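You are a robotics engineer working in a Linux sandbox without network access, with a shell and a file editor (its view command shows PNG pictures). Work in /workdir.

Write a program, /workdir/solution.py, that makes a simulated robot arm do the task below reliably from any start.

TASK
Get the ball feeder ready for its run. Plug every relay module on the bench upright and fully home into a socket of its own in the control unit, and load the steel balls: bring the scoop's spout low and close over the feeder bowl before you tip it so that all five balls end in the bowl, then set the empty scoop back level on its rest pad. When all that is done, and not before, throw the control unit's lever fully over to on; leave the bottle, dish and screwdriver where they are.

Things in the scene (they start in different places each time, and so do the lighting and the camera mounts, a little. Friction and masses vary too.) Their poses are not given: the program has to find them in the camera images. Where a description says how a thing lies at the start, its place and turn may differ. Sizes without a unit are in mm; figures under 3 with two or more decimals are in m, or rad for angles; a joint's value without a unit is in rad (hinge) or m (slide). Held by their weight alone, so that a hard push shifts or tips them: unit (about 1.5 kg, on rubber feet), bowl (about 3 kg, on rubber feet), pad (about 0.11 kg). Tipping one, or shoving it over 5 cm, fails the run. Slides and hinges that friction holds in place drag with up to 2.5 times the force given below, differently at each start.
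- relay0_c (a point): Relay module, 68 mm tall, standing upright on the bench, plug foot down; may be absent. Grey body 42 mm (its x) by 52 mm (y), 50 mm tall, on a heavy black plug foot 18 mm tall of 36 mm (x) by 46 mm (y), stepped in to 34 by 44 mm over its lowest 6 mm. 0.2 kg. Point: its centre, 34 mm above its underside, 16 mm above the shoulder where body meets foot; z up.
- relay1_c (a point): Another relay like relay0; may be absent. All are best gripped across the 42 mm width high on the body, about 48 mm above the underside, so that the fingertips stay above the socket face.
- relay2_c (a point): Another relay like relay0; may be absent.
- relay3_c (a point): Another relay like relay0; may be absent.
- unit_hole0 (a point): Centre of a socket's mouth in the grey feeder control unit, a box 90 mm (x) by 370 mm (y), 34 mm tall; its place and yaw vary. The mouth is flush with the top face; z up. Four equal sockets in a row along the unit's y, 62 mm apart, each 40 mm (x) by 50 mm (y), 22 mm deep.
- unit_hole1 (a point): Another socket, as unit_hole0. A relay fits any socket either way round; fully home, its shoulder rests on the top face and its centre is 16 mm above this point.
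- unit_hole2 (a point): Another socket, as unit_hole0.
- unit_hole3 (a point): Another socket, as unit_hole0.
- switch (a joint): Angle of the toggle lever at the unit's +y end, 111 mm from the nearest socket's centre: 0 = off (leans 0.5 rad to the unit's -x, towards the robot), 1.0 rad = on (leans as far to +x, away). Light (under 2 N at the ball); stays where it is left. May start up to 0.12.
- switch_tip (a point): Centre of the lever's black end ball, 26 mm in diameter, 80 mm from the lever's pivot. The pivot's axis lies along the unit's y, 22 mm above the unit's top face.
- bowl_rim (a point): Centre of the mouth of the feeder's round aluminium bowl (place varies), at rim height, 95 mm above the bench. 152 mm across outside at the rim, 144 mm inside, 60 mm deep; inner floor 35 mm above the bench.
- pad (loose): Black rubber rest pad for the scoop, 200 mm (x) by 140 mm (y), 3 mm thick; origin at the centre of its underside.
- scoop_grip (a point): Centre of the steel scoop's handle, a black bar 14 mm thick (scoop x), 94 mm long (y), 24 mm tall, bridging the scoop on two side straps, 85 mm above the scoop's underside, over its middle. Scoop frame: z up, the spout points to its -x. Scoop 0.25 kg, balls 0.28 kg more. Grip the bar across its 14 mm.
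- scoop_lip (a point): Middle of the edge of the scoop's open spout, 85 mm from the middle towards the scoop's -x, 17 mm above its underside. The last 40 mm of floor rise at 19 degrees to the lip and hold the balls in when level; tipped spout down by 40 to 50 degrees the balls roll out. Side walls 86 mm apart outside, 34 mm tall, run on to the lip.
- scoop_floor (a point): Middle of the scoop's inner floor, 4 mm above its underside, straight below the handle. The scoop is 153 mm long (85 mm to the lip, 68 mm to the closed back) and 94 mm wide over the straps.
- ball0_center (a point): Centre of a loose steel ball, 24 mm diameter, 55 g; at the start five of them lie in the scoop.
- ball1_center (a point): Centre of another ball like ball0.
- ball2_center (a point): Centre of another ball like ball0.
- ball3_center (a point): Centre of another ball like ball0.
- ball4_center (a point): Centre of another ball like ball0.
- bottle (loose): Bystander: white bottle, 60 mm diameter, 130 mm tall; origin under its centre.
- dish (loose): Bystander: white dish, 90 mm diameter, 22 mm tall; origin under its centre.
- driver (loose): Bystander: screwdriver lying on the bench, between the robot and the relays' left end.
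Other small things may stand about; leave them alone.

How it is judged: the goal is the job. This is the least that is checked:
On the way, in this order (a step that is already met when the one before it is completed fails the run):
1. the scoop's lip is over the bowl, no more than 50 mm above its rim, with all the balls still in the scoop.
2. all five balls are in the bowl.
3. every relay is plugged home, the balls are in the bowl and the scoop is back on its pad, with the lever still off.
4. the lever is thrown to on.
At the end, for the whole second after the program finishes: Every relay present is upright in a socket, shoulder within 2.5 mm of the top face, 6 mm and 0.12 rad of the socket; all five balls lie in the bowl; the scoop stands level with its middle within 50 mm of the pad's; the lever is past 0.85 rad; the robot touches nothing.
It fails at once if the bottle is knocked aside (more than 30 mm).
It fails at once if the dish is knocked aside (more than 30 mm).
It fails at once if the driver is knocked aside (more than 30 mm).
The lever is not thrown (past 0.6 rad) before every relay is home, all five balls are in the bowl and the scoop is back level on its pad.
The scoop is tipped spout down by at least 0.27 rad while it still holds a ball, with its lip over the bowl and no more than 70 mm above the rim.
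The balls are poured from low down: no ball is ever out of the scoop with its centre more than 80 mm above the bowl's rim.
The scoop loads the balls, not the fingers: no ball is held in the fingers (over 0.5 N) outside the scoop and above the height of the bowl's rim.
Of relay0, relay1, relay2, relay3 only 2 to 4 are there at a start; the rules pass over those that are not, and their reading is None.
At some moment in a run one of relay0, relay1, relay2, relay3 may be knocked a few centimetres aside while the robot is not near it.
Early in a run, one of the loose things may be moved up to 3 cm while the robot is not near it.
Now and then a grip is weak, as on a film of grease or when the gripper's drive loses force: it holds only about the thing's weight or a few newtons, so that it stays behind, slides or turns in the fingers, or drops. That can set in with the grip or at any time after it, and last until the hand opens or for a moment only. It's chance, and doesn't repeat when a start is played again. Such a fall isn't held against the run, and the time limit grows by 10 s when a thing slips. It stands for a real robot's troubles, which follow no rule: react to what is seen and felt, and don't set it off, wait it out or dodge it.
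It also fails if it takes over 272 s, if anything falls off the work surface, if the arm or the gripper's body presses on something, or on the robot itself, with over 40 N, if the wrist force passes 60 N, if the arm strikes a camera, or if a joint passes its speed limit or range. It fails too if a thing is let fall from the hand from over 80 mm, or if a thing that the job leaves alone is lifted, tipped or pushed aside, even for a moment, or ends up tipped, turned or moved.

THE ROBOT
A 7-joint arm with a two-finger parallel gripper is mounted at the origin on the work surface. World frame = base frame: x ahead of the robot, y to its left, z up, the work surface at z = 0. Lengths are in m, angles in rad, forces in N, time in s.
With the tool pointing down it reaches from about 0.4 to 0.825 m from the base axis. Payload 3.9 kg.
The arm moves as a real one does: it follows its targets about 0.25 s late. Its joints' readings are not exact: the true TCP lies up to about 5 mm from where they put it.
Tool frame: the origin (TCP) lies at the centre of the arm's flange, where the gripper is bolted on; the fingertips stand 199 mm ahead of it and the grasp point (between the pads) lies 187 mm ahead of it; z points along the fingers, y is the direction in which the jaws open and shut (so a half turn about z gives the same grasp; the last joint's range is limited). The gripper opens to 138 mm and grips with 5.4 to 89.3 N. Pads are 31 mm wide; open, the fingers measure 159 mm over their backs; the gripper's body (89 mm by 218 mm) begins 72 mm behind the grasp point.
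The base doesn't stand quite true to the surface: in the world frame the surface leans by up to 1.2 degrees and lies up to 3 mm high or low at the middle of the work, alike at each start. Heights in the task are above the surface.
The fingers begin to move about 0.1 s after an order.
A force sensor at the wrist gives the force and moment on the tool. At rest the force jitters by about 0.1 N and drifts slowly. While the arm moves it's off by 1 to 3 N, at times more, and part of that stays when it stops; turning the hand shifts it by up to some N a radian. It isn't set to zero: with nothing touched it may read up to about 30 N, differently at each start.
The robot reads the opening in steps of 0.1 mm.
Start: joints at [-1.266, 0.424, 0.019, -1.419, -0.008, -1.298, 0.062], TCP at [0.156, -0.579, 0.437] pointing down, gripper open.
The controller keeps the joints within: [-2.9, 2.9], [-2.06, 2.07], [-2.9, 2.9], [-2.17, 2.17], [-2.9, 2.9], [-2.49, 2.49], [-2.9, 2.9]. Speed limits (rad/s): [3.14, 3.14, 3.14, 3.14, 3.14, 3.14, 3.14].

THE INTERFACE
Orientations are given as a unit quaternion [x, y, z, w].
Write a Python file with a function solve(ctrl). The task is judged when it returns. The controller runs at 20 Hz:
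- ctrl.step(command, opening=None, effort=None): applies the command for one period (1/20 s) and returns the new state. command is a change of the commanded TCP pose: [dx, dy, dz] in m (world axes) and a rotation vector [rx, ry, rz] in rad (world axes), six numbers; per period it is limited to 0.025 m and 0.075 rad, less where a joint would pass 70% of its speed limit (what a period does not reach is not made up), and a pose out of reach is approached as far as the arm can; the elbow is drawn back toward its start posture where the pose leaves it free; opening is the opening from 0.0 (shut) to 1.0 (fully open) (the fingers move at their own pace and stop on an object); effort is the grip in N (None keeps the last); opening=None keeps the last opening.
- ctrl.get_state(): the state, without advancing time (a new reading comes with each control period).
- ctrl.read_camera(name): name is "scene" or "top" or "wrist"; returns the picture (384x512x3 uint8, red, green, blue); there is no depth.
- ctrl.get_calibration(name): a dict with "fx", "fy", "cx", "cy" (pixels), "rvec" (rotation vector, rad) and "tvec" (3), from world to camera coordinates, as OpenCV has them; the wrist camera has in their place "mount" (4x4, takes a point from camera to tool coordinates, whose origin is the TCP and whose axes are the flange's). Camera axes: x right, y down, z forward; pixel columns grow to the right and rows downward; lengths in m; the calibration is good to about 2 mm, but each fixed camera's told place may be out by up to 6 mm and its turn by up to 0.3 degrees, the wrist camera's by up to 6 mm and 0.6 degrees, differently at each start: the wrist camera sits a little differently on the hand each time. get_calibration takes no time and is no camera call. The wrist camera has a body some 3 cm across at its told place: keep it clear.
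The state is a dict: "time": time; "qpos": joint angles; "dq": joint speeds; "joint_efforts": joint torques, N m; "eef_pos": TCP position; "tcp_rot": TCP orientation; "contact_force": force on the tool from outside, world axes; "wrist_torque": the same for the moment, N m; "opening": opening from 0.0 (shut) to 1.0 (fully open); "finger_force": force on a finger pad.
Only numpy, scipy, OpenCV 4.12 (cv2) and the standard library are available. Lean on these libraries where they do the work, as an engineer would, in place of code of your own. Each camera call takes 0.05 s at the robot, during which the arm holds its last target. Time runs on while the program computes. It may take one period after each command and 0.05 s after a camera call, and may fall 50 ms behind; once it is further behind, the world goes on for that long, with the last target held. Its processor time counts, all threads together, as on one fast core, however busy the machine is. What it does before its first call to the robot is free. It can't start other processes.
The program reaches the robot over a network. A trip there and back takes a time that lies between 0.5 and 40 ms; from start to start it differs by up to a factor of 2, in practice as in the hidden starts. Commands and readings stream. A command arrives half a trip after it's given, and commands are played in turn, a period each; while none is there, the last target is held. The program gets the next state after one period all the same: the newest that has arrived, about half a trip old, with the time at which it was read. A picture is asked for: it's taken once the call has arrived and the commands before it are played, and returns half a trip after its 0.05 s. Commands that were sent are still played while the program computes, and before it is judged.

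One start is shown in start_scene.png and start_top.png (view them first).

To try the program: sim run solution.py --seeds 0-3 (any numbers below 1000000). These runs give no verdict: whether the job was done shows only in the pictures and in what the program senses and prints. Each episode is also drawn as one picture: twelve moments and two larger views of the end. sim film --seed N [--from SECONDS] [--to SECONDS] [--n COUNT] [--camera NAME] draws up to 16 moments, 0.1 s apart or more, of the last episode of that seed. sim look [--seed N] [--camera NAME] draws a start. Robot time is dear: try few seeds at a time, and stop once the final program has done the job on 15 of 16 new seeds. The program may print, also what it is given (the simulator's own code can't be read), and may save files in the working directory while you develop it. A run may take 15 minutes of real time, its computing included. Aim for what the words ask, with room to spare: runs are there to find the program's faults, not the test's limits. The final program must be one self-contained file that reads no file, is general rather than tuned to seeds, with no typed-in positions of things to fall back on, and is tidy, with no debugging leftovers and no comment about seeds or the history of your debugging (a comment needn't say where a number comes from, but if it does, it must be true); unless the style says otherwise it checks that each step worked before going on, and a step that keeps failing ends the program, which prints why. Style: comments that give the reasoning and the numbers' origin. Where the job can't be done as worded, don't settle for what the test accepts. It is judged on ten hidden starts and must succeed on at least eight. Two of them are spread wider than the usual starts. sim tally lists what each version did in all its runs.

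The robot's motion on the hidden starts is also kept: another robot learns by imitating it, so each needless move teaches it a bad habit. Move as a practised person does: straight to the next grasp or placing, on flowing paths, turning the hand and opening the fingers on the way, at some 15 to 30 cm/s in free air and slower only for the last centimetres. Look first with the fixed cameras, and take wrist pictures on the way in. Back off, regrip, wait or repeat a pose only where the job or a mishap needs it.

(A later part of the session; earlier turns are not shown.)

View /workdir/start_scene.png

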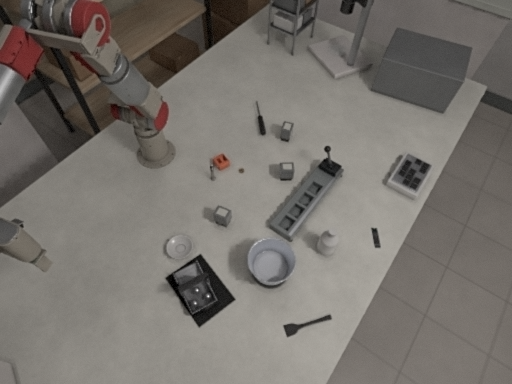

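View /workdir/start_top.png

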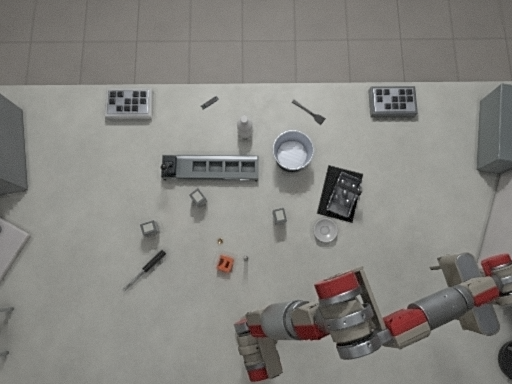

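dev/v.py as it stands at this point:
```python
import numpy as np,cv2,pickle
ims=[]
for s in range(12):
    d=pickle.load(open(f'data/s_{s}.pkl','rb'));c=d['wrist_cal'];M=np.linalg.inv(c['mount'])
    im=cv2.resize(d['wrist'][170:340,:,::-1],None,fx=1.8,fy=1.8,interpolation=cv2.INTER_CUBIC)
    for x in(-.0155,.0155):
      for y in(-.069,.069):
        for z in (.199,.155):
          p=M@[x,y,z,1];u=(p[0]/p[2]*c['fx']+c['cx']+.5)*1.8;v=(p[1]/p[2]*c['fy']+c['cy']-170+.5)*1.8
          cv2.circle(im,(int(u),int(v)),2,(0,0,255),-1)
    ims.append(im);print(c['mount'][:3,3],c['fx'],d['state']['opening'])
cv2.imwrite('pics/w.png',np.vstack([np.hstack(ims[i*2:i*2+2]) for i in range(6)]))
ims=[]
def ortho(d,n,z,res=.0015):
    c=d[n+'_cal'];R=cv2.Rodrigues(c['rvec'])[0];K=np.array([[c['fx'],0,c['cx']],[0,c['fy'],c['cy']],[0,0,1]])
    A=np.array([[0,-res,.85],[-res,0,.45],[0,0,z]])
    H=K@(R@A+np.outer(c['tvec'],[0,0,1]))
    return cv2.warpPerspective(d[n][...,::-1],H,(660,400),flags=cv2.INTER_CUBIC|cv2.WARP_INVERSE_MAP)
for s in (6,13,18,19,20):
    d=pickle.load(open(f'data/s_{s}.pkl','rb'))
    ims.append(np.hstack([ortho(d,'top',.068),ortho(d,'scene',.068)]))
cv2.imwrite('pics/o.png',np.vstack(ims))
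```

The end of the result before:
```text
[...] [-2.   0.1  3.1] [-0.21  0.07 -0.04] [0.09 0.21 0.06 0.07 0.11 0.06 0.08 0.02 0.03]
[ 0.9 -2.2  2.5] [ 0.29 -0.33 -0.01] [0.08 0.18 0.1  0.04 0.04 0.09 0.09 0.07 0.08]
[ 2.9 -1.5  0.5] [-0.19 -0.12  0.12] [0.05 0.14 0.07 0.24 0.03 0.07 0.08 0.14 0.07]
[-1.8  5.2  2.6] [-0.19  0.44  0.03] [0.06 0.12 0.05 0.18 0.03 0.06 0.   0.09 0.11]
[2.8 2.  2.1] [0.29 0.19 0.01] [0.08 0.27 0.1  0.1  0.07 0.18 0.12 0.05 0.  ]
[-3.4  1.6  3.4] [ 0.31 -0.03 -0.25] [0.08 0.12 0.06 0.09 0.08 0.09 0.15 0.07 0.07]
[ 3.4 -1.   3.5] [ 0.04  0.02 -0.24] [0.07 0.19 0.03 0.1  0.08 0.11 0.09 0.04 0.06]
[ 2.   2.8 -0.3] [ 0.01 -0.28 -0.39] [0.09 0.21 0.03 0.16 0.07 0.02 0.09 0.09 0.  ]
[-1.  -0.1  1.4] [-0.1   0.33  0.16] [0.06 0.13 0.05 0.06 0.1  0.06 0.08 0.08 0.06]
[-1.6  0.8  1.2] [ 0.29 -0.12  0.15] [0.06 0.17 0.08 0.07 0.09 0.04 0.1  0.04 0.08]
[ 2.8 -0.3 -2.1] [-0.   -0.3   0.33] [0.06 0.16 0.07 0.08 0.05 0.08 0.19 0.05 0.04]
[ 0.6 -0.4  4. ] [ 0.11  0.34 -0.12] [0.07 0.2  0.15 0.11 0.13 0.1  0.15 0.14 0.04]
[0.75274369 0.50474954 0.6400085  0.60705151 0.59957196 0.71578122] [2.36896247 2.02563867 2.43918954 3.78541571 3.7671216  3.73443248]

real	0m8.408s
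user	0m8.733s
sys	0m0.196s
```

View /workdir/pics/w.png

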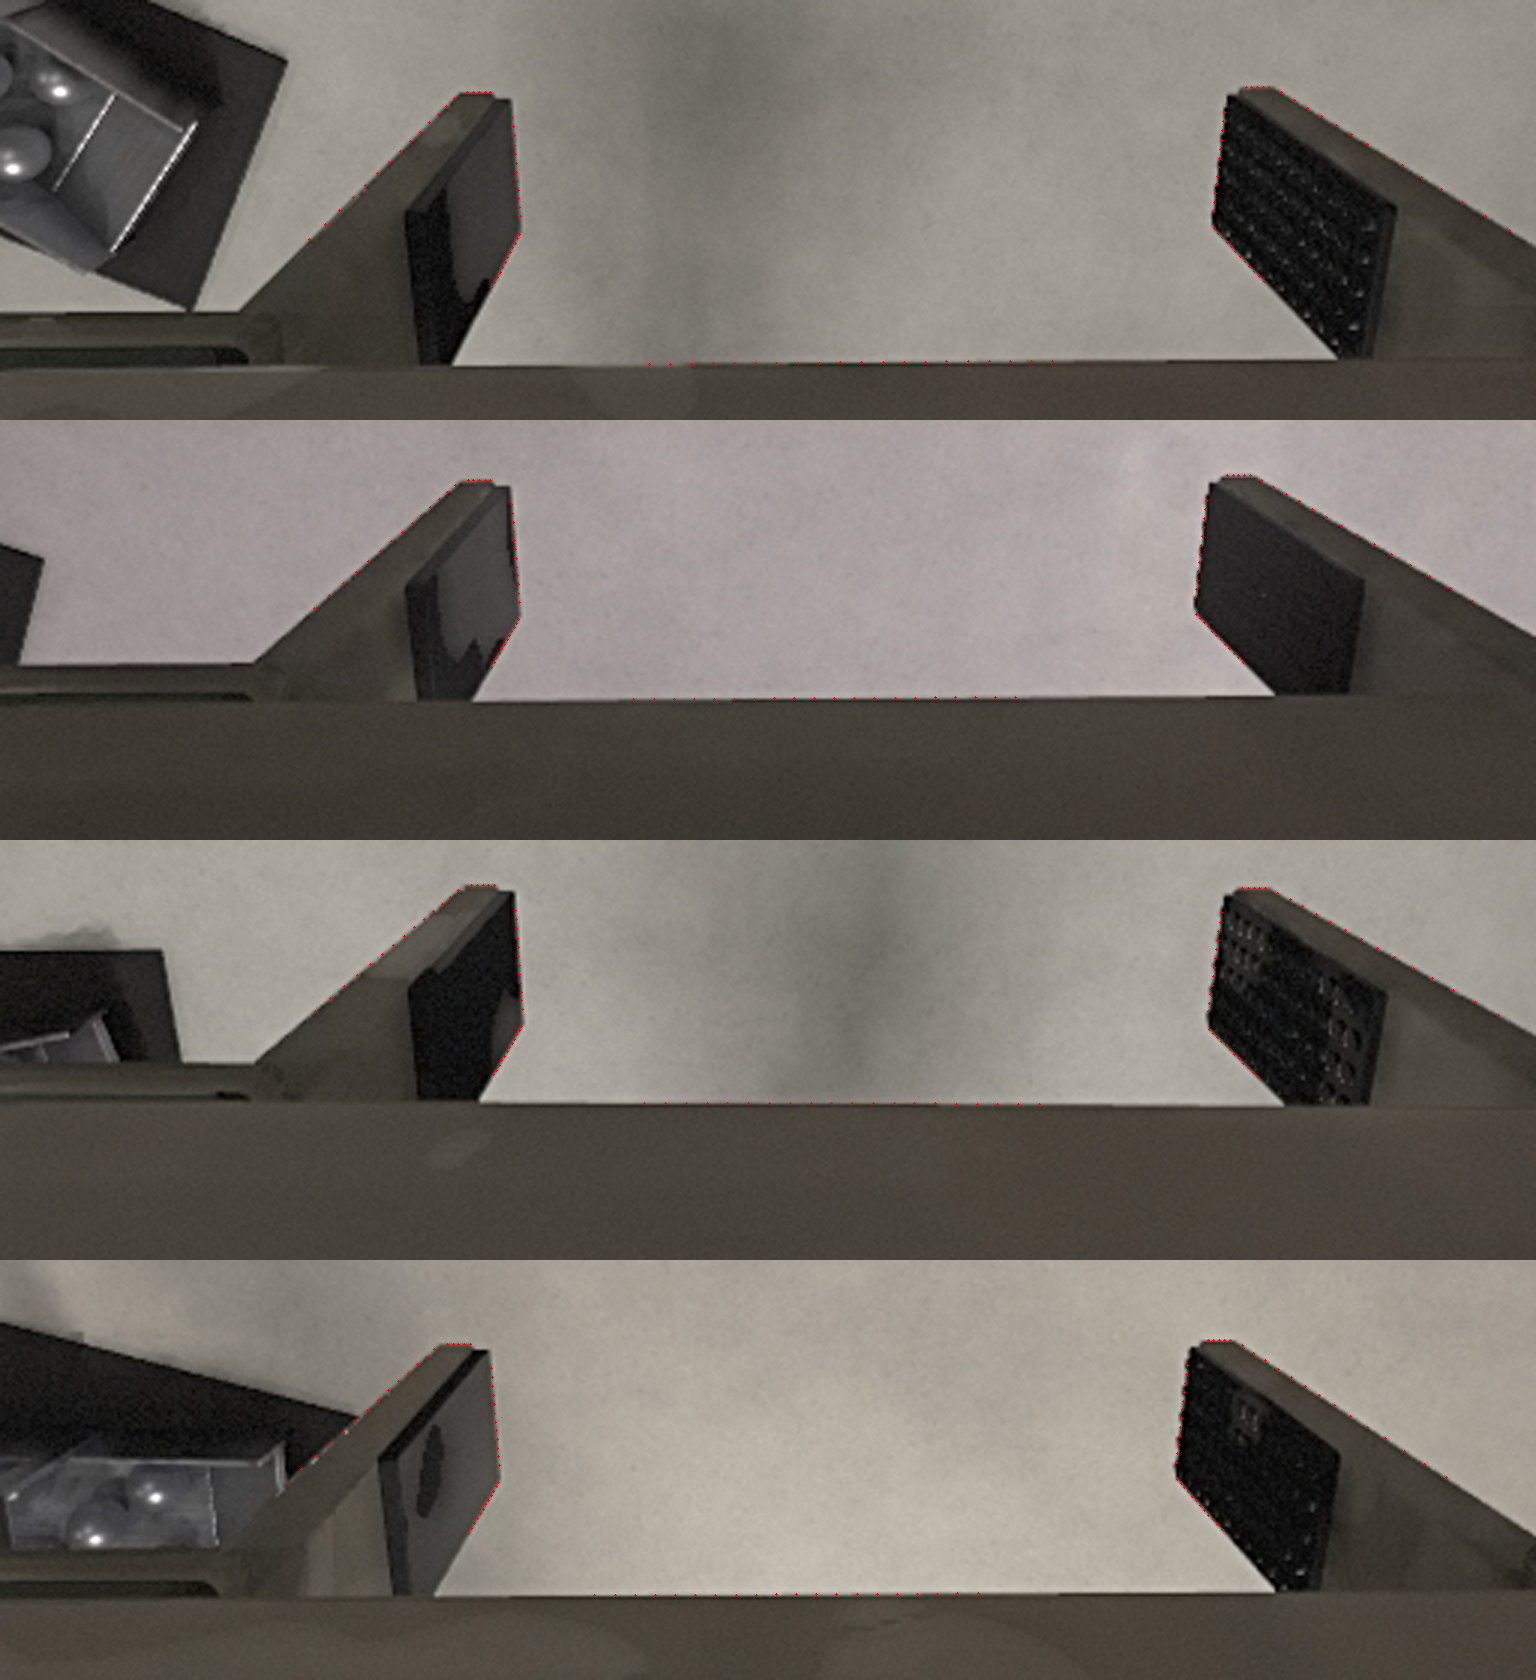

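```bash
cd /workdir; cat > dev/v.py <<'E'
import numpy as np,cv2,pickle
from scipy.spatial.transform import Rotation as Ro
log,pics=pickle.load(open('data/ex1.pkl','rb'));m=np.load('data/ms.npy')[0]
def cam(i):
    _,im,c,s=pics[i];M=c['mount'];Rt=Ro.from_quat(s['tcp_rot']).as_matrix()
    R=Rt@Ro.from_rotvec(m[3:]).as_matrix()@M[:3,:3];o=s['eef_pos']+Rt@(M[:3,3]+m[:3])
    return R,o,np.array([[c['fx'],0,c['cx']],[0,c['fy'],c['cy']],[0,0,1]])
def ortho(i,x,y,z,yaw,w,h,res=.0004):
    R,o,K=cam(i);cs,sn=np.cos(yaw),np.sin(yaw);ex=np.array([cs,sn,0]);ey=np.array([-sn,cs,0])
    p0=np.array([x,y,z])+ex*h/2*res+ey*w/2*res
    H=K@R.T@np.c_[-ey*res,-ex*res,p0-o]
    im=cv2.warpPerspective(pics[i][1][...,::-1],H,(w,h),flags=cv2.INTER_CUBIC|cv2.WARP_INVERSE_MAP)
    im=(255*(im/255)**.75).astype('u1')
    for a in range(w//2%25,w,25):
        for b in range(h//2%25,h,25): cv2.circle(im,(a,b),2 if a==w//2 or b==h//2 else 1,(0,0,255),-1)
    return im
a=np.vstack([ortho(i,.573,.14,.034,-.085,1100,350) for i in (4,5,6,7)])
b=np.vstack([ortho(2,.49,-.42,.037,-.28,600,500),ortho(2,.49,-.42,.1,-.28,600,500),ortho(8,.422,.195,.068,.85,600,400,.0002)])
cv2.imwrite('pics/w.png',np.hstack([a,b]))
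E
python3 dev/v.py
```

View /workdir/pics/w.png

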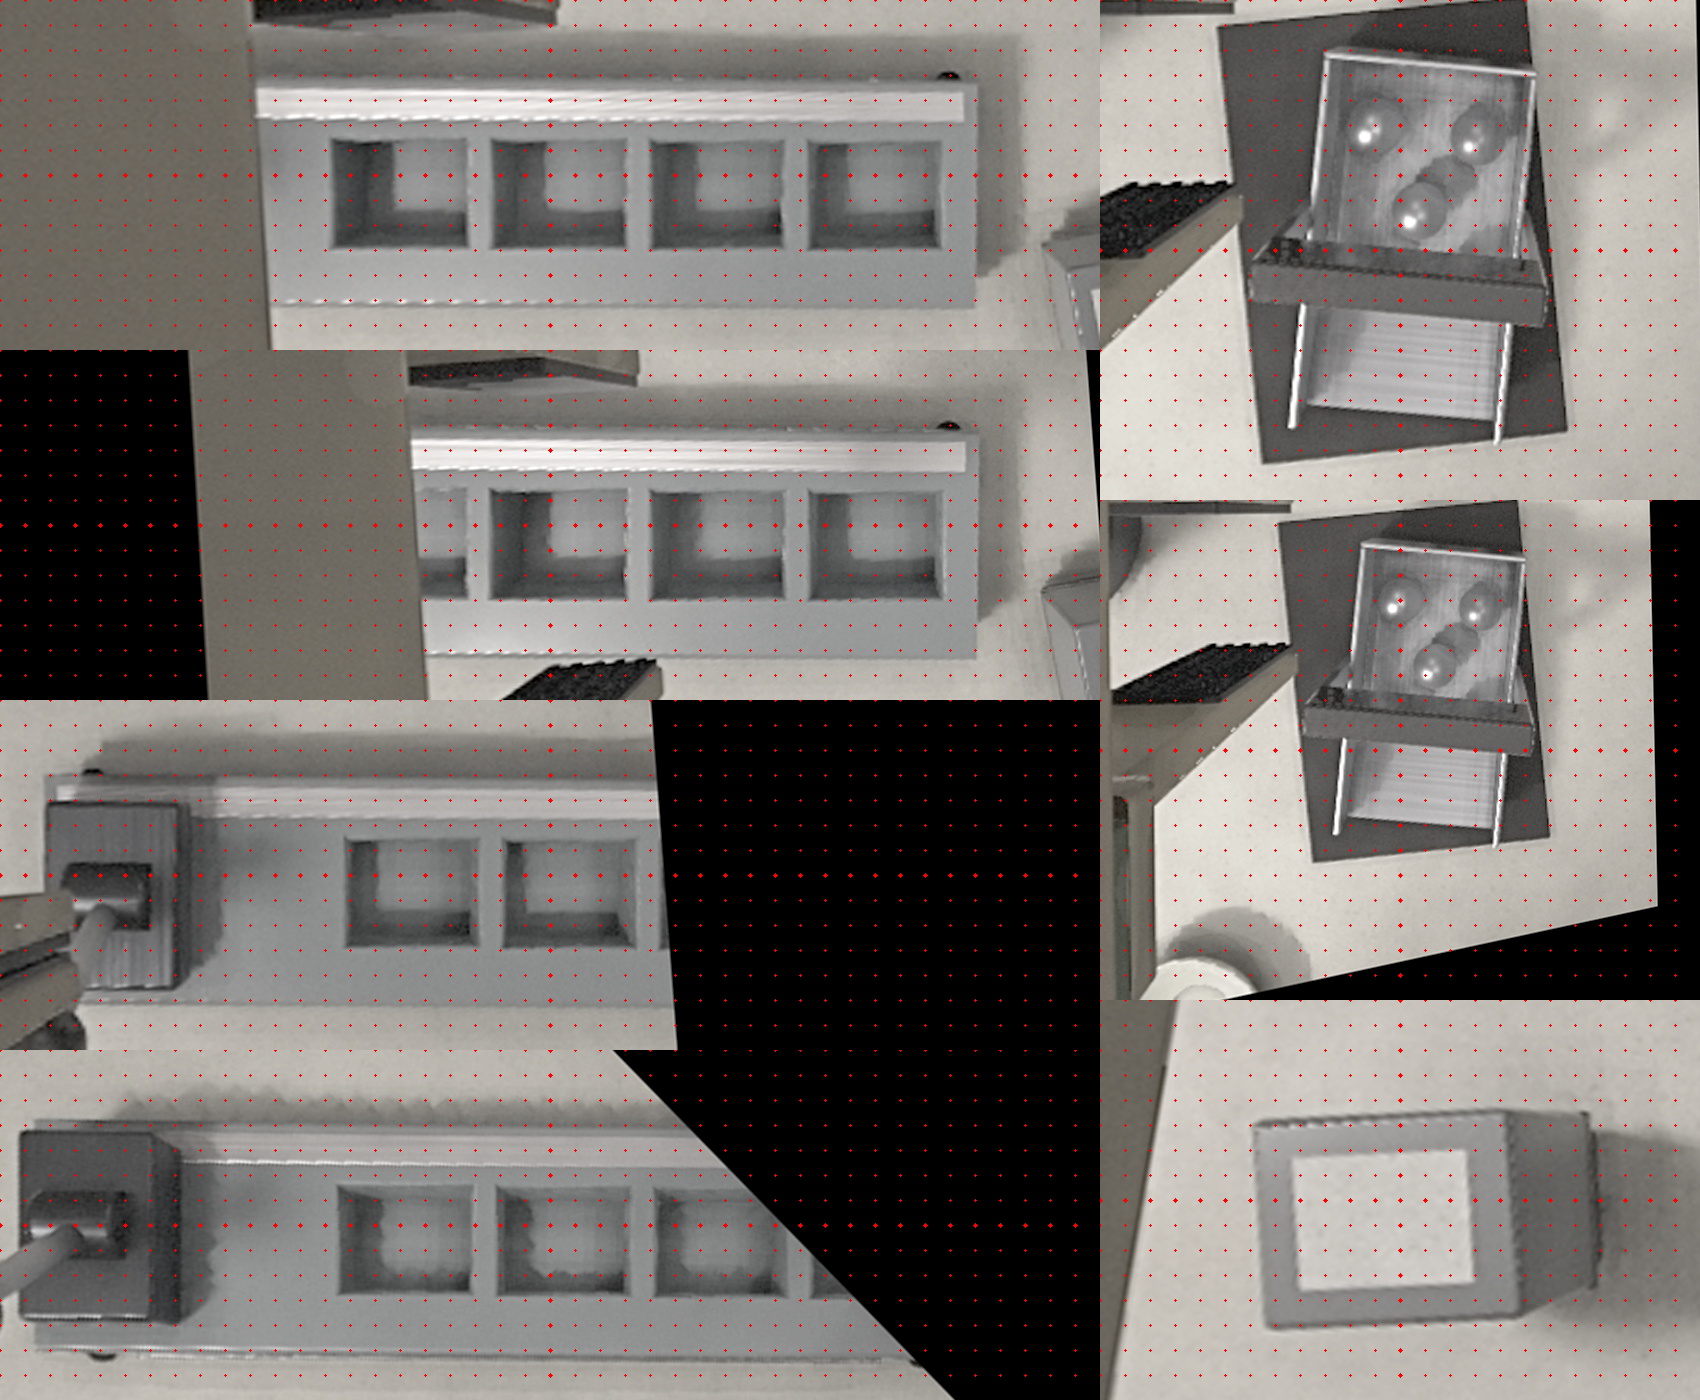

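```bash
cd /workdir; cat > dev/p1.py <<'E'
import cv2
import numpy as np
from scipy.optimize import least_squares
from scipy.spatial.transform import Rotation

MM = 1e-3


class Failure(Exception):
    """A step cannot be done; the text says why."""


# ---------------------------------------------------------------- poses (4x4 matrices)

def pose(position=(0, 0, 0), yaw=0.0):
    T = np.eye(4)
    c, s = np.cos(yaw), np.sin(yaw)
    T[:2, :2] = [[c, -s], [s, c]]
    T[:3, 3] = position
    return T


def nudged(T, step):
    """T shifted by step[:3] and turned by the rotation vector step[3:], in its own axes."""
    D = np.eye(4)
    D[:3, :3] = cv2.Rodrigues(np.asarray(step[3:], float))[0]
    D[:3, 3] = step[:3]
    return T @ D


def apply(T, points):
    return np.asarray(points) @ T[:3, :3].T + T[:3, 3]


def yaw_of(T):
    return np.arctan2(T[1, 0], T[0, 0])


def wrap(angle, period=2 * np.pi):
    return (angle + period / 2) % period - period / 2


def apart(A, B):
    """Distance between two poses along the bench."""
    return np.linalg.norm(A[:2, 3] - B[:2, 3])


# ---------------------------------------------------------------- outlines of the things

STEP, EITHER, RIDGE = 0, 1, 2  # brighter on a known side / on either side / a thin bright line


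class Outline:
    """Points on a thing's edges, each with the edge's direction and a direction across it
    (towards the brighter side, for a STEP)."""

    def __init__(self, *parts):
        self.points, self.along, self.across, self.kind = (np.concatenate(c) for c in zip(*parts))


def line(a, b, across, kind, pitch=3.0):
    """A straight edge from a to b, in mm."""
    a, b = np.array(a, float), np.array(b, float)
    length = np.linalg.norm(b - a)
    n = max(3, round(length / pitch))
    points = a + np.outer((np.arange(n) + 0.5) / n, b - a)
    return (points * MM, np.tile((b - a) / length, (n, 1)), np.tile(np.array(across, float), (n, 1)),
            np.full(n, kind))


def rectangle(half_x, half_y, z, kind, bright_inside=False, y=0.0, pitch=3.0):
    """The four edges of a level rectangle, in mm, short of the corners, which are blurred."""
    out = -1 if bright_inside else 1
    a, b = half_x - 2, half_y - 2
    return [edge for s in (-1, 1) for edge in (
        line((s * half_x, y - b, z), (s * half_x, y + b, z), (s * out, 0, 0), kind, pitch),
        line((-a, y + s * half_y, z), (a, y + s * half_y, z), (0, s * out, 0), kind, pitch))]


def circle(radius, z, kind, n=90):
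    a = np.arange(n) * 2 * np.pi / n
    out = np.c_[np.cos(a), np.sin(a), np.zeros(n)]
    return (out * radius + [0, 0, z]) * MM, np.cross([0, 0, 1], out), out, np.full(n, kind)


SOCKET_Y = np.array([93, 31, -31, -93]) * MM
LABEL = rectangle(13.6, 16.9, 68, STEP, bright_inside=True, pitch=2)
RELAY = Outline(*LABEL, *rectangle(21, 26, 68, EITHER, pitch=5))
UNIT = Outline(
    *[e for y in SOCKET_Y for e in rectangle(20.5, 25.5, 34, STEP, y=y / MM)],
    line((28, -120, 34), (28, 150, 34), (1, 0, 0), STEP, 8),
    line((-45, -125, 34), (-45, 225, 34), (-1, 0, 0), EITHER, 8),
    line((45, -125, 34), (45, 225, 34), (1, 0, 0), EITHER, 8),
    line((-40, -133, 34), (40, -133, 34), (0, -1, 0), EITHER, 4))
PAD = Outline(*rectangle(100, 70, 3, STEP, pitch=6))
BOWL = Outline(circle(75, 95, EITHER), circle(74, 95, RIDGE))
SCOOP = Outline(
    *rectangle(7, 47, 97, EITHER),
    line((-83, 41.5, 34), (64, 41.5, 34), (0, 1, 0), RIDGE, 4),
    line((-83, -41.5, 34), (64, -41.5, 34), (0, -1, 0), RIDGE, 4),
    line((66.5, -39, 34), (66.5, 39, 34), (1, 0, 0), RIDGE, 3),
    line((-85, -37, 17), (-85, 37, 17), (1, 0, 0), STEP, 4))
HAND = Outline(
    line((-11, -69.2, 197.3), (10, -69.2, 197.3), (0, 1, 0), STEP, 2),
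    line((-11, 69.1, 197.3), (10, 69.1, 197.3), (0, -1, 0), STEP, 2),
    line((-14.2, -69.2, 196), (-14.2, -69.2, 176), (0, 1, 0), STEP, 2),
    line((-14.2, 69.1, 196), (-14.2, 69.1, 176), (0, -1, 0), STEP, 2),
    line((14.5, -73.5, 199), (14.5, -78, 199), (1, 0, 0), STEP, 1),
    line((14.5, 73.5, 199), (14.5, 78, 199), (1, 0, 0), STEP, 1),
    line((14.5, -79.6, 196), (14.5, -81.5, 140), (1, 0, 0), STEP, 4),
    line((14.5, 78.9, 196), (14.5, 80.9, 140), (1, 0, 0), STEP, 4),
    line((26.35, -30, 94.65), (26.35, 5, 94.65), (1, 0, 0), STEP, 2))


# ---------------------------------------------------------------- pictures

class View:
    """A picture, the camera's pose, and the boxes (pose, low corner, high corner) that block its sight."""

    def __init__(self, picture, calibration, camera, blocks=()):
        grey = cv2.cvtColor(picture, cv2.COLOR_RGB2GRAY).astype(np.float32)
        self.grey = cv2.GaussianBlur(grey, (0, 0), 0.7)
        c = calibration
        self.K = np.array([[c["fx"], 0, c["cx"]], [0, c["fy"], c["cy"]], [0, 0, 1]])
        self.eye = camera[:3, 3]
        self.P = self.K @ np.linalg.inv(camera)[:3]
        self.blocks = list(blocks)

    def project(self, points):
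        q = points @ self.P[:, :3].T + self.P[:, 3]
        return q[:, :2] / np.maximum(q[:, 2:], 1e-3)

    def sees(self, points):
        """Which points lie in the picture with no box between them and the camera."""
        uv = self.project(points)
        seen = ((uv > 3) & (uv < np.array(self.grey.shape[::-1]) - 4)).all(1)
        for T, low, high in self.blocks:
            back = np.linalg.inv(T)
            eye = apply(back, self.eye)
            ray = apply(back, points) - eye + 1e-12
            a, b = (low - eye) / ray, (high - eye) / ray
            enter, leave = np.minimum(a, b).max(1), np.maximum(a, b).min(1)
            seen &= ~((enter < leave) & (enter < 1) & (leave > 0))
        return seen

    def plan(self, corner, z, cell, size):
        """The level plane at height z, seen square on: columns along x, rows along y."""
        plane = np.array([[cell, 0, corner[0]], [0, cell, corner[1]], [0, 0, z], [0, 0, 1]])
        return cv2.warpPerspective(self.grey, self.P @ plane, size, borderMode=cv2.BORDER_REPLICATE,
                                   flags=cv2.INTER_LINEAR | cv2.WARP_INVERSE_MAP)

    def edges(self, outline, T, reach):
        """Look up to `reach` pixels to each side of the outline at pose T for its edges. Returns the
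        indices of the points in sight, where their edges are, the edges' normals, and their contrast."""
        points = apply(T, outline.points)
        seen = np.flatnonzero(self.sees(points))
        if not len(seen):
            return seen, np.zeros((0, 2)), np.zeros((0, 2)), np.zeros(0)
        points, kind = points[seen], outline.kind[seen, None]
        uv = self.project(points)
        along, across = (self.project(points + MM * d[seen] @ T[:3, :3].T) - uv
                         for d in (outline.along, outline.across))
        along /= np.linalg.norm(along, axis=1, keepdims=True) + 1e-9
        normal = along[:, ::-1] * [1, -1]
        normal *= np.where((normal * across).sum(1, keepdims=True) < 0, -1, 1)
        offsets = np.arange(-reach - 2, reach + 2.1, 0.5)
        track = uv[:, None] + normal[:, None] * offsets[:, None]
        profile = sum(cv2.remap(self.grey, (track + k * along[:, None]).astype(np.float32), None,
                                cv2.INTER_CUBIC, borderMode=cv2.BORDER_REPLICATE) for k in (-1, 0, 1)) / 3
        slope = profile[:, 5:-3] - profile[:, 3:-5]
        ridge = (profile[:, 4:-4] - np.maximum(profile[:, :-8], profile[:, 8:])) / 2 + 0.0
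        response = np.where(kind == STEP, slope, np.where(kind == EITHER, abs(slope), ridge))
        offsets = offsets[4:-4]
        # Of two edges of like strength the nearer is the likelier.
        k = (response * (1 - 0.4 * (offsets / reach) ** 2))[:, 1:-1].argmax(1) + 1
        a, b, c = (response[np.arange(len(k)), k + i] for i in (-1, 0, 1))
        peak = offsets[k] + 0.25 * np.clip((a - c) / np.minimum(a - 2 * b + c, -1e-6), -2, 2)
        return seen, uv + normal * peak[:, None], normal, b


def fit(view, outline, guess, sigma, reaches=(6, 3, 2, 2)):
    """Lay an outline on the picture's edges. sigma is the doubt in the guess: three shifts (m) and three
    turns (rad) in the thing's own axes, 0 for what is known. Returns the pose and the share of the
    points in sight that have an edge within a pixel, which is 0 if too few are in sight."""
    sigma = np.array(sigma, float)
    free = np.flatnonzero(sigma)

    def moved(x):
        step = np.zeros(6)
        step[free] = x * sigma[free]
        return nudged(guess, step)

    def misses(x):
        return ((view.project(apply(moved(x), outline.points[seen])) - found) * normal).sum(1)

    x = np.zeros(len(free))
    for reach in reaches:
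        seen, found, normal, contrast = view.edges(outline, moved(x), reach)
        if len(seen) < 0.12 * len(outline.points):
            return guess, 0.0
        # Pixel noise is about 2 grey levels: a slope of 1 means nothing, one of 5 is a sure edge.
        trust = np.clip((contrast - 1) / 4, 0, 1)
        for _ in range(2):
            weight = trust / np.sqrt(1 + (misses(x) / (reach / 4)) ** 2) / (reach / 3)
            x = least_squares(lambda x: np.r_[weight * misses(x), x], x, method="lm", xtol=1e-3, ftol=1e-3).x
    return moved(x), np.mean((abs(misses(x)) < 1) & (contrast > 2))


def edge_field(plan, kind):
    """Two channels that give an edge's direction, with a length that levels off at 1 for a clear edge,
    so that shape counts and lighting does not. Where the side does not matter the angle is doubled."""
    image = np.log(plan + 15)
    if kind == RIDGE:
        xx, yy, xy = (cv2.Sobel(image, -1, *d, ksize=3, scale=0.25) for d in ((2, 0), (0, 2), (1, 1)))
        ridge = (xx + yy < 0) / (np.sqrt((xx - yy) ** 2 + 4 * xy ** 2) + np.float32(0.05))
        return cv2.merge([(yy - xx) * ridge, -2 * xy * ridge])
    x, y = cv2.Sobel(image, -1, 1, 0, scale=0.125), cv2.Sobel(image, -1, 0, 1, scale=0.125)
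    size = np.sqrt(x * x + y * y + np.float32(0.03 ** 2))
    x, y = x / size, y / size
    return cv2.merge([x, y] if kind == STEP else [x * x - y * y, 2 * x * y])


class Search:
    """How well an outline, standing level at height z, matches a view at each place and at its best yaw."""

    def __init__(self, view, outline, centre, half, z, yaws, cell):
        cells = np.ceil(np.broadcast_to(half, 2) / cell).astype(int)
        self.corner, self.cell, self.z, self.yaws = np.array(centre) - cells * cell, cell, z, yaws
        margin = int(np.linalg.norm(outline.points[:, :2], axis=1).max() / cell) + 2
        width, height = 2 * cells + 1
        size = (int(width + 2 * margin), int(height + 2 * margin))
        self.scores = np.zeros((len(yaws), height, width), np.float32)
        for level, kind in set(zip(outline.points[:, 2], outline.kind)):
            part = (outline.points[:, 2] == level) & (outline.kind == kind)
            field = edge_field(view.plan(self.corner - margin * cell, z + level, cell, size), kind)
            for score, yaw in zip(self.scores, yaws):
                turn = pose(yaw=yaw)
                u, v = np.rint(apply(turn, outline.points[part])[:, :2] / cell).astype(int).T + margin
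                across = apply(turn, outline.across[part])
                angle = np.arctan2(across[:, 1], across[:, 0]) * (1 if kind == STEP else 2)
                template = np.zeros((np.ptp(v) + 1, np.ptp(u) + 1, 2), np.float32)
                np.add.at(template, (v - v.min(), u - u.min()), np.c_[np.cos(angle), np.sin(angle)])
                window = field[v.min():v.max() + height, u.min():u.max() + width]
                score += cv2.matchTemplate(window, template, cv2.TM_CCORR)
        self.scores /= len(outline.points)

    def confirm(self, other, slack):
        """Average with another camera's search of the same grid, whose places may be off by `slack`."""
        kernel = np.ones((2 * round(slack / self.cell) + 1,) * 2, np.uint8)
        for score, second in zip(self.scores, other.scores):
            score += cv2.dilate(second, kernel)
        self.scores /= 2
        return self

    def peaks(self, count=1, spacing=0.04):
        """The best matches as (pose, score), at least `spacing` apart."""
        best = self.scores.max(0)
        result = []
        for _ in range(count):
            _, score, _, (u, v) = cv2.minMaxLoc(best)
            x, y = self.corner + self.cell * np.array([u, v])
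            result.append((pose((x, y, self.z), self.yaws[self.scores[:, v, u].argmax()]), score))
            cv2.circle(best, (u, v), round(spacing / self.cell), -1, -1)
        return result


def fixed_camera(calibration):
    T = np.eye(4)
    T[:3, :3] = cv2.Rodrigues(np.array(calibration["rvec"], float))[0]
    T[:3, 3] = calibration["tvec"]
    return np.linalg.inv(T)
E
cat > dev/t1.py <<'E'
import sys,time,pickle;sys.path.insert(0,'dev')
from p1 import *
cv2.setNumThreads(1)
ms=np.load('data/ms.npy');ims=[]
def draw(im,v,o,T,col):
    for u,w in v.project(apply(T,o.points)): cv2.circle(im,(int((u+.5)*2),int((w+.5)*2)),0,col,-1)
for s in range(24):
    d=pickle.load(open(f'data/s_{s}.pkl','rb'))
    V=[View(d[n],d[n+'_cal'],fixed_camera(d[n+'_cal'])) for n in('top','scene')]
    def both(o,c,h,yaws,cell,n=2,sp=.06,z=0):
        t=time.time();a,b=(Search(v,o,c,h,z,yaws,cell) for v in V);r=a.confirm(b,.012).peaks(n,sp);TT.append(round(time.time()-t,2));return r
    TT=[]
    C,H=(.55,-.05),(.32,.6)
    pad=both(PAD,C,H,np.radians(np.arange(-90,90,7.5)),.006)
    unit=both(UNIT,C,H,np.radians(np.arange(-45,46,3)),.005,sp=.03)
    bowl=both(BOWL,C,H,[0],.003)
    sc=both(SCOOP,pad[0][0][:2,3],.06,np.radians(np.arange(-70,71,4)),.0025,sp=.015,z=.003)
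    rel=both(RELAY,C,H,np.radians(np.arange(-90,90,15)),.003,6,.04)
    print(s,TT,*[n+str([round(x[1],2) for x in r]) for n,r in dict(pad=pad,unit=unit,bowl=bowl,sc=sc,rel=rel).items()])
    im=cv2.resize(d['top'][...,::-1],None,fx=2,fy=2,interpolation=cv2.INTER_CUBIC)
    for o,r in((PAD,pad),(UNIT,unit),(BOWL,bowl),(SCOOP,sc)):draw(im,V[0],o,r[0][0],(0,0,255))
    for i,(T,x) in enumerate(rel):
        draw(im,V[0],RELAY,T,(0,255,0) if x>.4 else (255,0,0))
    ims.append(im[200:560,240:800])
for k in range(2):cv2.imwrite(f'pics/m{k}.png',np.vstack([np.hstack(ims[k*12+i*3:k*12+i*3+3]) for i in range(4)]))
E
OMP_NUM_THREADS=1 python3 dev/t1.py
```

View /workdir/pics/m1.png

```text
0 [0.11, 0.39, 0.03, 0.19, 0.24] pad[0.94, 0.58] unit[0.81, 0.64] bowl[0.5, 0.26] sc[0.57, 0.43] rel[0.76, 0.75, 0.58, 0.51, 0.5, 0.49]
1 [0.11, 0.39, 0.03, 0.19, 0.24] pad[0.98, 0.68] unit[0.84, 0.66] bowl[0.63, 0.23] sc[0.5, 0.38] rel[0.8, 0.8, 0.55, 0.48, 0.47, 0.43]
2 [0.11, 0.39, 0.03, 0.19, 0.23] pad[0.96, 0.57] unit[0.86, 0.71] bowl[0.56, 0.29] sc[0.6, 0.47] rel[0.83, 0.79, 0.78, 0.59, 0.57, 0.52]
3 [0.11, 0.39, 0.03, 0.19, 0.24] pad[0.96, 0.56] unit[0.85, 0.66] bowl[0.56, 0.26] sc[0.56, 0.4] rel[0.8, 0.79, 0.76, 0.73, 0.67, 0.57]
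4 [0.11, 0.38, 0.03, 0.19, 0.23] pad[0.94, 0.68] unit[0.84, 0.62] bowl[0.51, 0.29] sc[0.5, 0.37] rel[0.83, 0.79, 0.73, 0.6, 0.52, 0.5]
5 [0.11, 0.38, 0.03, 0.19, 0.24] pad[0.97, 0.51] unit[0.84, 0.7] bowl[0.59, 0.26] sc[0.56, 0.39] rel[0.79, 0.74, 0.71, 0.65, 0.51, 0.47]
6 [0.11, 0.41, 0.03, 0.2, 0.24] pad[0.96, 0.67] unit[0.89, 0.65] bowl[0.44, 0.2] sc[0.43, 0.29] rel[0.78, 0.74, 0.51, 0.47, 0.42, 0.41]
7 [0.11, 0.4, 0.03, 0.2, 0.24] pad[0.96, 0.76] unit[0.85, 0.64] bowl[0.55, 0.25] sc[0.51, 0.37] rel[0.78, 0.78, 0.75, 0.49, 0.49, 0.48]
8 [0.11, 0.41, 0.03, 0.2, 0.25] pad[0.97, 0.66] unit[0.88, 0.66] bowl[0.37, 0.27] sc[0.52, 0.34] rel[0.77, 0.77, 0.58, 0.46, 0.45, 0.44]
9 [0.11, 0.39, 0.03, 0.19, 0.23] pad[0.94, 0.52] unit[0.81, 0.64] bowl[0.55, 0.23] sc[0.49, 0.37] rel[0.8, 0.7, 0.54, 0.52, 0.52, 0.51]
10 [0.11, 0.4, 0.03, 0.19, 0.24] pad[0.98, 0.65] unit[0.85, 0.71] bowl[0.49, 0.24] sc[0.54, 0.39] rel[0.75, 0.71, 0.5, 0.47, 0.45, 0.42]
11 [0.11, 0.39, 0.03, 0.19, 0.24] pad[0.97, 0.68] unit[0.85, 0.66] bowl[0.51, 0.29] sc[0.61, 0.45] rel[0.86, 0.78, 0.6, 0.57, 0.49, 0.46]
12 [0.11, 0.4, 0.03, 0.2, 0.24] pad[0.98, 0.6] unit[0.83, 0.63] bowl[0.48, 0.25] sc[0.53, 0.37] rel[0.75, 0.75, 0.75, 0.74, 0.59, 0.54]
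13 [0.13, 0.41, 0.03, 0.21, 0.26] pad[0.96, 0.65] unit[0.82, 0.63] bowl[0.43, 0.26] sc[0.55, 0.39] rel[0.8, 0.79, 0.79, 0.76, 0.55, 0.54]
14 [0.12, 0.43, 0.03, 0.21, 0.25] pad[0.98, 0.69] unit[0.85, 0.6] bowl[0.51, 0.27] sc[0.47, 0.35] rel[0.77, 0.76, 0.74, 0.62, 0.51, 0.5]
15 [0.12, 0.4, 0.03, 0.2, 0.25] pad[0.98, 0.63] unit[0.85, 0.63] bowl[0.38, 0.23] sc[0.56, 0.44] rel[0.82, 0.8, 0.79, 0.79, 0.53, 0.51]
16 [0.12, 0.42, 0.03, 0.2, 0.25] pad[0.95, 0.65] unit[0.79, 0.59] bowl[0.52, 0.27] sc[0.51, 0.36] rel[0.75, 0.73, 0.51, 0.42, 0.4, 0.39]
17 [0.11, 0.41, 0.03, 0.19, 0.25] pad[0.94, 0.64] unit[0.83, 0.66] bowl[0.56, 0.24] sc[0.45, 0.31] rel[0.76, 0.74, 0.72, 0.5, 0.47, 0.44]
18 [0.11, 0.4, 0.03, 0.2, 0.25] pad[0.93, 0.66] unit[0.85, 0.64] bowl[0.37, 0.21] sc[0.57, 0.41] rel[0.78, 0.75, 0.72, 0.7, 0.59, 0.51]
19 [0.11, 0.41, 0.03, 0.2, 0.26] pad[0.95, 0.58] unit[0.81, 0.63] bowl[0.44, 0.28] sc[0.53, 0.4] rel[0.75, 0.74, 0.52, 0.52, 0.49, 0.47]
20 [0.12, 0.41, 0.03, 0.2, 0.25] pad[0.96, 0.67] unit[0.86, 0.65] bowl[0.47, 0.21] sc[0.51, 0.44] rel[0.82, 0.82, 0.5, 0.45, 0.42, 0.41]
21 [0.12, 0.42, 0.03, 0.2, 0.26] pad[0.98, 0.68] unit[0.82, 0.63] bowl[0.55, 0.24] sc[0.56, 0.45] rel[0.81, 0.8, 0.77, 0.52, 0.51, 0.5]
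22 [0.12, 0.42, 0.03, 0.2, 0.25] pad[0.97, 0.63] unit[0.82, 0.62] bowl[0.52, 0.26] sc[0.56, 0.4] rel[0.84, 0.79, 0.78, 0.78, 0.6, 0.54]
23 [0.12, 0.4, 0.03, 0.2, 0.24] pad[0.92, 0.6] unit[0.82, 0.61] bowl[0.44, 0.25] sc[0.5, 0.36] rel[0.76, 0.75, 0.74, 0.6, 0.49, 0.48]
```

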